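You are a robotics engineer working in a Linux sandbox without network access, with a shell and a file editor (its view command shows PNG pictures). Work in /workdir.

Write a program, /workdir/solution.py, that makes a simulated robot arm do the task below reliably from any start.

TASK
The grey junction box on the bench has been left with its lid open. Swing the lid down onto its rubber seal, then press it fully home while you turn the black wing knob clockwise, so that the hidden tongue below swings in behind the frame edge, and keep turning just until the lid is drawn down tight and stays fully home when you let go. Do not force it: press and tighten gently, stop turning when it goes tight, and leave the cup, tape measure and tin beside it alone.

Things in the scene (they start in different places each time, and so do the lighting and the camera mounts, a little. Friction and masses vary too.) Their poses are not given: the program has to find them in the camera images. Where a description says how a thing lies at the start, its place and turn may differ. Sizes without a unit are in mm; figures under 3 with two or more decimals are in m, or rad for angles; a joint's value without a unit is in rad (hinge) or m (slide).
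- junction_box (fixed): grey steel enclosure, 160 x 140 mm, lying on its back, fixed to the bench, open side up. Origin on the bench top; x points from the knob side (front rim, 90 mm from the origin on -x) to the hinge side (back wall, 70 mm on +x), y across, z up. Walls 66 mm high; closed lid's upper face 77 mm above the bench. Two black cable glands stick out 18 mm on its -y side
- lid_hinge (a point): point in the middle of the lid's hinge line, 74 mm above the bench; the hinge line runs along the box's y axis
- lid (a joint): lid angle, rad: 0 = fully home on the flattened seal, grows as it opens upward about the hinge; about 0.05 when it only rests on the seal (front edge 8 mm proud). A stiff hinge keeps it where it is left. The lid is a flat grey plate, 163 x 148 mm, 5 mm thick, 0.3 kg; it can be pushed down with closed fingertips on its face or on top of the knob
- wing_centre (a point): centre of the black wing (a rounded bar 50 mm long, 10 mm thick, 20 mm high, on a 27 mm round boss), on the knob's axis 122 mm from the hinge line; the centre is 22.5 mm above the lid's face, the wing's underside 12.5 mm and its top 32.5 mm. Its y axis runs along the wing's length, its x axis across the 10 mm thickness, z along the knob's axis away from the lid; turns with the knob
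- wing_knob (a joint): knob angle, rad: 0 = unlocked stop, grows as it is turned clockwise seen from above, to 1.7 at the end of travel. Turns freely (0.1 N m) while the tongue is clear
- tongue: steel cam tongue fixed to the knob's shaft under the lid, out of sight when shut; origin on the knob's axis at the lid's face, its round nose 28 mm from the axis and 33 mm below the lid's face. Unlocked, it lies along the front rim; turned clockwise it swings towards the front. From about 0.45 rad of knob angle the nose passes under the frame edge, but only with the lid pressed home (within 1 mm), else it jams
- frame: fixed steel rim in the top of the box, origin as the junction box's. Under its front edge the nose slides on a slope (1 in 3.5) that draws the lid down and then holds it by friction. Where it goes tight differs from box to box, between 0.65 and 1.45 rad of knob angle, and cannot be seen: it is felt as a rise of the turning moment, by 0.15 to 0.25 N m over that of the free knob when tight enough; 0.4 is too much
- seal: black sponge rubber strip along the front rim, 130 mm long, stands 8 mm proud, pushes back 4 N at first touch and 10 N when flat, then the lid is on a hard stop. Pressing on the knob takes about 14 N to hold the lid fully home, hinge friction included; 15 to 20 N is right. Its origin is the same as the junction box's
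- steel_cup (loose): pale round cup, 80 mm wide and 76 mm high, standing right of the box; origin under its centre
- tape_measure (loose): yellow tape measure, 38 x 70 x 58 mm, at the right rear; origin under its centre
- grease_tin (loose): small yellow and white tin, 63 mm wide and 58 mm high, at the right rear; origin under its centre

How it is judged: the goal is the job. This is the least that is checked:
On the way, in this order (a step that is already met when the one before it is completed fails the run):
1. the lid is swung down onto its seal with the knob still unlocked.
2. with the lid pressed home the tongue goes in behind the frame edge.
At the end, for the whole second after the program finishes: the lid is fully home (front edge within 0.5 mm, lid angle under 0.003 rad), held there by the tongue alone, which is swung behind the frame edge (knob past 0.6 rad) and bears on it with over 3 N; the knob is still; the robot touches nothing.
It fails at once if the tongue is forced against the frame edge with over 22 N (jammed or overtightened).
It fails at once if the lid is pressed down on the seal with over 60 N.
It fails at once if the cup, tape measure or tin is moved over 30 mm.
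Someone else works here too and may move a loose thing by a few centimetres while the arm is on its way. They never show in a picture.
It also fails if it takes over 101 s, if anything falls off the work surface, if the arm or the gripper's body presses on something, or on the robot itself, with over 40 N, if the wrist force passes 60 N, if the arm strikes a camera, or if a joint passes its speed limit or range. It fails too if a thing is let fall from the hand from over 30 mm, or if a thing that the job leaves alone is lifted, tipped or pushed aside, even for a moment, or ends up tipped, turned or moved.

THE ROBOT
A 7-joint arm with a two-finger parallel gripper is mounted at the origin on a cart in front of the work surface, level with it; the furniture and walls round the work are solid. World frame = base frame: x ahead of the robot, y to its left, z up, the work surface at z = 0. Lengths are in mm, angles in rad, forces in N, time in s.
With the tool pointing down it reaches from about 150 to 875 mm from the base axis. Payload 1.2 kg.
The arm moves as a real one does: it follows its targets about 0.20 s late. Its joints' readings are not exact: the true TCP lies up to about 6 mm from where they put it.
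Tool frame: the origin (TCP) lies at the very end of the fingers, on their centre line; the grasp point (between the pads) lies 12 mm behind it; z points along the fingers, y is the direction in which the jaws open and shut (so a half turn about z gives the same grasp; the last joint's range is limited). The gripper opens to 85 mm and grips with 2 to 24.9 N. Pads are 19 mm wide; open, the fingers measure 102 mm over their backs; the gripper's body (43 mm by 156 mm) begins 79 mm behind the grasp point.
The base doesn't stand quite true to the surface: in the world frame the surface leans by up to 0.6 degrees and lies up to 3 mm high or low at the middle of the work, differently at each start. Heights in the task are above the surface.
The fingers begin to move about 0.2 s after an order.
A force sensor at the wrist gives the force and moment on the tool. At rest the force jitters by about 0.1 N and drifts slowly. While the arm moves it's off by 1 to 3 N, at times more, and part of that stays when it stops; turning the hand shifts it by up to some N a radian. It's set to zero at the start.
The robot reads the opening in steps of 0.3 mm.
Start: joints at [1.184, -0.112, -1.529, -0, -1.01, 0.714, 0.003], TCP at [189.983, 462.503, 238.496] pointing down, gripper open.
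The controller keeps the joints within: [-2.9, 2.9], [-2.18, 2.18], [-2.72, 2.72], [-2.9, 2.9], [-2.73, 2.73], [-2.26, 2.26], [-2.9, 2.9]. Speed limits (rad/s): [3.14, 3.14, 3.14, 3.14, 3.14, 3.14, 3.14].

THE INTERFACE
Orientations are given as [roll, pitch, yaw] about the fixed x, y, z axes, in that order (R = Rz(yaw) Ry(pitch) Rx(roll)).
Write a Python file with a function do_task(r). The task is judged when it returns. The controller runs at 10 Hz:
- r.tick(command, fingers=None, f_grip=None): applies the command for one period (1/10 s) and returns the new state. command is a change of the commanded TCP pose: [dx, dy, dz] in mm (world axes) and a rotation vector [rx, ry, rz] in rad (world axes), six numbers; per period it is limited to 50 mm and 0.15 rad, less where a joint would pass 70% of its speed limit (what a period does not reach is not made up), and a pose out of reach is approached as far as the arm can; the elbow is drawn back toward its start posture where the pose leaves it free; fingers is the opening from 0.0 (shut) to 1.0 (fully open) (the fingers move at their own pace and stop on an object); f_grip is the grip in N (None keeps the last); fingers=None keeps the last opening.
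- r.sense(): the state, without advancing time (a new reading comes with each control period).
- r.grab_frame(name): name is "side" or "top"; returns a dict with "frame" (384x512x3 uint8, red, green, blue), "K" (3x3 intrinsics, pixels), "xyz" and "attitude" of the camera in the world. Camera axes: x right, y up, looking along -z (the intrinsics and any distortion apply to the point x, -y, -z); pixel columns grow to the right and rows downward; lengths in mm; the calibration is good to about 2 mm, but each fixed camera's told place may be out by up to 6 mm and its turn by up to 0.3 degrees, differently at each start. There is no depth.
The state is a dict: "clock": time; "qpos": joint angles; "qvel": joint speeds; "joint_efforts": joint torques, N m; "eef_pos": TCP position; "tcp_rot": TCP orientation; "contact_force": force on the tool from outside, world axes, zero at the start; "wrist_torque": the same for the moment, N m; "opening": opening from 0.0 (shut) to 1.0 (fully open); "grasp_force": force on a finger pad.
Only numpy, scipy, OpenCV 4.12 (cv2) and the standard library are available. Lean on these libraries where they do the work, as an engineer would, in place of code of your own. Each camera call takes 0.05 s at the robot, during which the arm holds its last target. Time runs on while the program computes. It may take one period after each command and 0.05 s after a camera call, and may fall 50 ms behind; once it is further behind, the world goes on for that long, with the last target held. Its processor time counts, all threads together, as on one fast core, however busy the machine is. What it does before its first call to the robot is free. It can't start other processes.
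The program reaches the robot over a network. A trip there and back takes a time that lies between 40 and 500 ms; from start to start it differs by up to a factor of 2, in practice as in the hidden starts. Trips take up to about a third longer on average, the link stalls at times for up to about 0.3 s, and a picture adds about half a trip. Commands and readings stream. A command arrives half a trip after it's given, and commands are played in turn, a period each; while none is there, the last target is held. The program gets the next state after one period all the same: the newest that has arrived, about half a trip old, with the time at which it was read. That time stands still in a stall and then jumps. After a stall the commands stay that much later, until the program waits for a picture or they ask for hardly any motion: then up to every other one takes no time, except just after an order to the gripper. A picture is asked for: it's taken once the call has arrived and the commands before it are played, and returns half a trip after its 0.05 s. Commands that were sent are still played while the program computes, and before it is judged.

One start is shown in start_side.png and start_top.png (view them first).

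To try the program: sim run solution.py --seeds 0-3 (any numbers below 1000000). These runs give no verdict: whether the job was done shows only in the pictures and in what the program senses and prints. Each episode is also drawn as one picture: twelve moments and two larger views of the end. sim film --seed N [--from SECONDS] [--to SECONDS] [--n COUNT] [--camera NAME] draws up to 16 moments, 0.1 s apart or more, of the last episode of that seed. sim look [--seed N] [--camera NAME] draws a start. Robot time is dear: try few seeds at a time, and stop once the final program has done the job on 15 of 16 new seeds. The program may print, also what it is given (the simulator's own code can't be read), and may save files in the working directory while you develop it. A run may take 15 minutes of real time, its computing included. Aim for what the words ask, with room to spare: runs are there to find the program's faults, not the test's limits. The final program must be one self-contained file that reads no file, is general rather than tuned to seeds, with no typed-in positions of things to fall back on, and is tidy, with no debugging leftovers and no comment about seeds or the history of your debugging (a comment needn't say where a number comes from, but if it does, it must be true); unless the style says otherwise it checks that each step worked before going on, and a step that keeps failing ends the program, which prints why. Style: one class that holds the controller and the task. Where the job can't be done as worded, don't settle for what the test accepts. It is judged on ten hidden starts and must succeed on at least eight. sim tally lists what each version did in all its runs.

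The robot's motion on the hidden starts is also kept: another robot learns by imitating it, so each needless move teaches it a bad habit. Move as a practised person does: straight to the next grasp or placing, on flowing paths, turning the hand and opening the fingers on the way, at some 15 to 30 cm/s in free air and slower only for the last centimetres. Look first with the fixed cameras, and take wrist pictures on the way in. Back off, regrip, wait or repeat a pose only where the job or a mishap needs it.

View /workdir/start_side.png

View /workdir/start_top.png

```bash
cd /workdir; ls -la; sim --help; sim run --help; sim look --help; sim film --help; nproc
```

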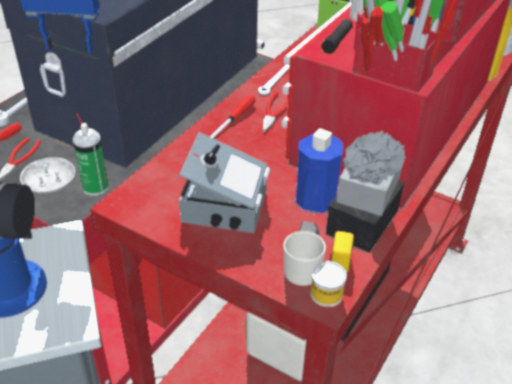

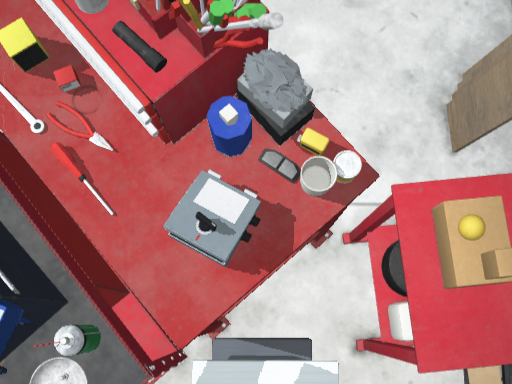

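```text
total 536
drwxr-xr-x  3 agent agent   4096 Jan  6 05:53 .
drwxr-xr-x 23 root  root    4096 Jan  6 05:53 ..
drwxr-xr-x  2 agent agent   4096 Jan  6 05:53 pics
-rw-r--r--  1 agent agent 261705 Jan  1  1970 start_side.png
-rw-r--r--  1 agent agent 272274 Jan  1  1970 start_top.png
usage: sim [-h] {run,look,film,tally} ...

positional arguments:
  {run,look,film,tally}

options:
  -h, --help            show this help message and exit
usage: sim run [-h] [--seeds SEEDS] [--film] program

positional arguments:
  program

options:
  -h, --help     show this help message and exit
  --seeds SEEDS
  --film
usage: sim look [-h] [--seed SEED] [--camera CAMERA]

options:
  -h, --help       show this help message and exit
  --seed SEED
  --camera CAMERA
usage: sim film [-h] [--seed SEED] [--from START] [--to STOP] [--n N]
                [--camera CAMERA]

options:
  -h, --help       show this help message and exit
  --seed SEED
  --from START
  --to STOP
  --n N
  --camera CAMERA
4
```

```bash
cd /workdir; mkdir -p data; cat > cap.py <<'E'
import numpy as np, pickle, time, os
def do_task(r):
    s=r.sense(); print(s)
    d={'s':s}
    for n in ('side','top'):
        f=r.grab_frame(n); d[n]=f
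        print(n,{k:v for k,v in f.items() if k!='frame'}, r.sense()['clock'])
    i=0
    while os.path.exists(f'/workdir/data/c{i}.pkl'): i+=1
    pickle.dump(d,open(f'/workdir/data/c{i}.pkl','wb')); print('saved',i)
E
sim run cap.py --seeds 0-0; sim look --seed 1; ls pics data; python3 -c "import cv2,scipy,sys;print(cv2.__version__,scipy.__version__,sys.version)"; pip list 2>/dev/null
```

```text
seed 0: ran (1.72 s)
  peaks (forces smoothed over 0.04 s; joint_speed as a share of its limit): {'wrist_N': 0.08, 'joint_speed': 0.01}
  printed:
    {'clock': 0.0, 'qpos': array([ 1.18703701, -0.10784731, -1.53380778,  0.00288535, -1.01573922,
            0.71155454,  0.00354125]), 'qvel': array([-1.30847100e-03,  1.09430563e-03, -3.11366016e-03, -8.45825398e-05,
            9.66366545e-04, -1.09844686e-02,  2.14321992e-04]), 'joint_efforts': array([-2.93134424e-02, -1.28972985e+01,  1.52893900e+01, -2.90395971e-01,
            1.28274564e+00,  1.94540668e-02,  4.75544345e-03]), 'eef_pos': array([186.38484914, 460.68778374, 233.79986056]), 'tcp_rot': array([ 3.13877864, -0.01167098, -1.95764738]), 'contact_force': array([0., 0., 0.]), 'wrist_torque': array([-0.00400384, -0.00258983, -0.00602241]), 'grasp_force': 0.0, 'opening': 0.9987000709052234}
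    side {'K': array([[656.15751452,   0.        , 256.45179046],
           [  0.        , 656.15751452, 187.77582691],
           [  0.        ,   0.        ,   1.        ]]), 'xyz': array([ 172.87903541, -934.63657914,  944.58261704]), 'attitude': array([ 0.88796553,  0.0212241 , -0.34905275])} 0.15
    top {'K': array([[626.80494328,   0.        , 254.57305048],
           [  0.        , 626.80494328, 187.15660154],
           [  0.        ,   0.        ,   1.        ]]), 'xyz': array([ 245.4949687 ,   46.65755719, 1403.72688668]), 'attitude': array([ 0.2125262 ,  0.00447921, -1.57508855])} 0.3833
    saved 0
1 run
picture: /workdir/pics/look_1.png
data:
c0.pkl

pics:
look_1.png
4.12.0 1.16.1 3.13.15 (main, Aug  5 2026, 12:25:43) [GCC 15.3.0]
```

View /workdir/pics/look_1.png

```bash
cd /workdir; sim run cap.py --seeds 1-7 | grep -v -e qvel -e e-0; ls pics; sim tally
```

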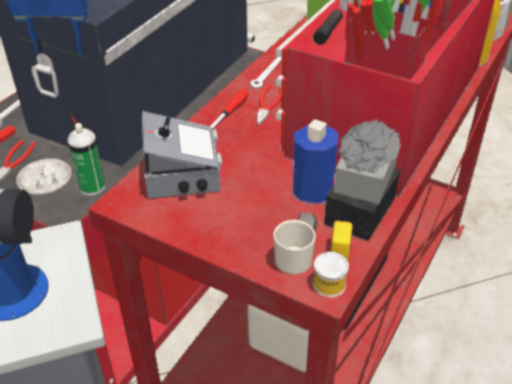

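```text
seed 1: ran (1.86 s)
  peaks (forces smoothed over 0.04 s; joint_speed as a share of its limit): {'wrist_N': 0.24, 'joint_speed': 0.0}
  printed:
    {'clock': 0.0, 'qpos': array([ 1.1871131 , -0.10783956, -1.53379888,  0.00311879, -1.01576027,
    side {'K': array([[656.15751452,   0.        , 256.45179046],
           [  0.        , 656.15751452, 187.77582691],
           [  0.        ,   0.        ,   1.        ]]), 'xyz': array([ 198.35076717, -923.83967016,  973.46590859]), 'attitude': array([ 0.84721135,  0.0162074 , -0.33057685])} 0.1917
    top {'K': array([[626.80494328,   0.        , 254.57305048],
           [  0.        , 626.80494328, 187.15660154],
           [  0.        ,   0.        ,   1.        ]]), 'xyz': array([ 256.59924223,   44.54499444, 1398.4733415 ]), 'attitude': array([ 0.18006957, -0.0039129 , -1.58975211])} 0.4583
    saved 1
seed 2: ran (1.82 s)
  peaks (forces smoothed over 0.04 s; joint_speed as a share of its limit): {'wrist_N': 0.05, 'joint_speed': 0.0}
  printed:
    {'clock': 0.0, 'qpos': array([ 1.18406992, -0.10790051, -1.52945837,  0.00290494, -1.01577357,
    side {'K': array([[656.15751452,   0.        , 256.45179046],
           [  0.        , 656.15751452, 187.77582691],
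           [  0.        ,   0.        ,   1.        ]]), 'xyz': array([ 193.68466542, -936.09625521,  957.63940358]), 'attitude': array([ 0.89908843,  0.01437366, -0.33369627])} 0.2333
    top {'K': array([[626.80494328,   0.        , 254.57305048],
           [  0.        , 626.80494328, 187.15660154],
           [  0.        ,   0.        ,   1.        ]]), 'xyz': array([ 228.79314531,   26.36990218, 1424.18447819]), 'attitude': array([ 0.20898919,  0.0148624 , -1.59529688])} 0.475
    saved 2
seed 3: ran (1.72 s)
  peaks (forces smoothed over 0.04 s; joint_speed as a share of its limit): {'wrist_N': 0.08, 'joint_speed': 0.0}
  printed:
    {'clock': 0.0, 'qpos': array([ 1.18112061, -0.10790466, -1.52945672,  0.00284473, -1.01577555,
    side {'K': array([[656.15751452,   0.        , 256.45179046],
           [  0.        , 656.15751452, 187.77582691],
           [  0.        ,   0.        ,   1.        ]]), 'xyz': array([ 162.8235863 , -934.63895091,  953.64760904]), 'attitude': array([ 0.88316466, -0.03206486, -0.32165659])} 0.1583
    top {'K': array([[626.80494328,   0.        , 254.57305048],
           [  0.        , 626.80494328, 187.15660154],
           [  0.        ,   0.        ,   1.        ]]), 'xyz': array([ 232.47656004,   31.74736553, 1415.15328687]), 'attitude': array([ 0.20505234,  0.0082415 , -1.58300036])} 0.3667
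    saved 3
seed 4: ran (1.67 s)
  peaks (forces smoothed over 0.04 s; joint_speed as a share of its limit): {'wrist_N': 0.16, 'joint_speed': 0.0}
  printed:
    {'clock': 0.0, 'qpos': array([ 1.18703728, -0.10784139, -1.53379734,  0.00288485, -1.01575839,
    side {'K': array([[656.15751452,   0.        , 256.45179046],
           [  0.        , 656.15751452, 187.77582691],
           [  0.        ,   0.        ,   1.        ]]), 'xyz': array([ 185.04550719, -921.3822134 ,  977.61456732]), 'attitude': array([ 0.86822138, -0.01096391, -0.33212363])} 0.1333
    top {'K': array([[626.80494328,   0.        , 254.57305048],
           [  0.        , 626.80494328, 187.15660154],
           [  0.        ,   0.        ,   1.        ]]), 'xyz': array([ 255.4121842 ,   44.44736578, 1397.54644078]), 'attitude': array([ 0.20874627,  0.00395813, -1.64270867])} 0.325
    saved 4
seed 5: ran (1.86 s)
  peaks (forces smoothed over 0.04 s; joint_speed as a share of its limit): {'wrist_N': 0.05, 'joint_speed': 0.0}
  printed:
    {'clock': 0.0, 'qpos': array([ 1.18705315, -0.10790077, -1.52946242,  0.00290717, -1.01577806,
    side {'K': array([[656.15751452,   0.        , 256.45179046],
           [  0.        , 656.15751452, 187.77582691],
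           [  0.        ,   0.        ,   1.        ]]), 'xyz': array([ 201.42898543, -942.74353099,  947.12016271]), 'attitude': array([ 0.89527563,  0.0190067 , -0.30922221])} 0.1167
    top {'K': array([[626.80494328,   0.        , 254.57305048],
           [  0.        , 626.80494328, 187.15660154],
           [  0.        ,   0.        ,   1.        ]]), 'xyz': array([ 221.90281128,   29.94642193, 1422.23331052]), 'attitude': array([ 0.21921549,  0.01218957, -1.60714922])} 0.5083
    saved 5
seed 6: ran (1.73 s)
  peaks (forces smoothed over 0.04 s; joint_speed as a share of its limit): {'wrist_N': 0.15, 'joint_speed': 0.0}
  printed:
    {'clock': 0.0, 'qpos': array([ 1.18694878, -0.10784521, -1.53380137,  0.00301084, -1.0157174 ,
    side {'K': array([[656.15751452,   0.        , 256.45179046],
           [  0.        , 656.15751452, 187.77582691],
           [  0.        ,   0.        ,   1.        ]]), 'xyz': array([ 182.50363518, -936.11754851,  974.54950408]), 'attitude': array([ 0.88048352,  0.00187165, -0.32483096])} 0.1417
    top {'K': array([[626.80494328,   0.        , 254.57305048],
           [  0.        , 626.80494328, 187.15660154],
           [  0.        ,   0.        ,   1.        ]]), 'xyz': array([ 239.5835085 ,   20.96684052, 1428.31234625]), 'attitude': array([ 0.1964093 , -0.00473992, -1.51276182])} 0.3917
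    saved 6
seed 7: ran (1.81 s)
  peaks (forces smoothed over 0.04 s; joint_speed as a share of its limit): {'wrist_N': 0.26, 'joint_speed': 0.01}
  printed:
    {'clock': 0.0, 'qpos': array([ 1.1811569 , -0.1078435 , -1.53381054,  0.00288978, -1.01555876,
    side {'K': array([[656.15751452,   0.        , 256.45179046],
           [  0.        , 656.15751452, 187.77582691],
           [  0.        ,   0.        ,   1.        ]]), 'xyz': array([ 170.12051013, -955.99408821,  933.28361185]), 'attitude': array([ 0.90893315, -0.01879231, -0.3111837 ])} 0.175
    top {'K': array([[626.80494328,   0.        , 254.57305048],
           [  0.        , 626.80494328, 187.15660154],
           [  0.        ,   0.        ,   1.        ]]), 'xyz': array([ 239.819017  ,   41.39100952, 1393.39278354]), 'attitude': array([ 0.20139641, -0.01632574, -1.58636189])} 0.4417
    saved 7
7 run
look_1.png
version 1, cap.py: 8 runs, on seeds 0-7; peak wrist force 0 N, highest fall 0 mm, largest shift of a thing to be left alone 0 mm
The program as it stands hasn't run.
```

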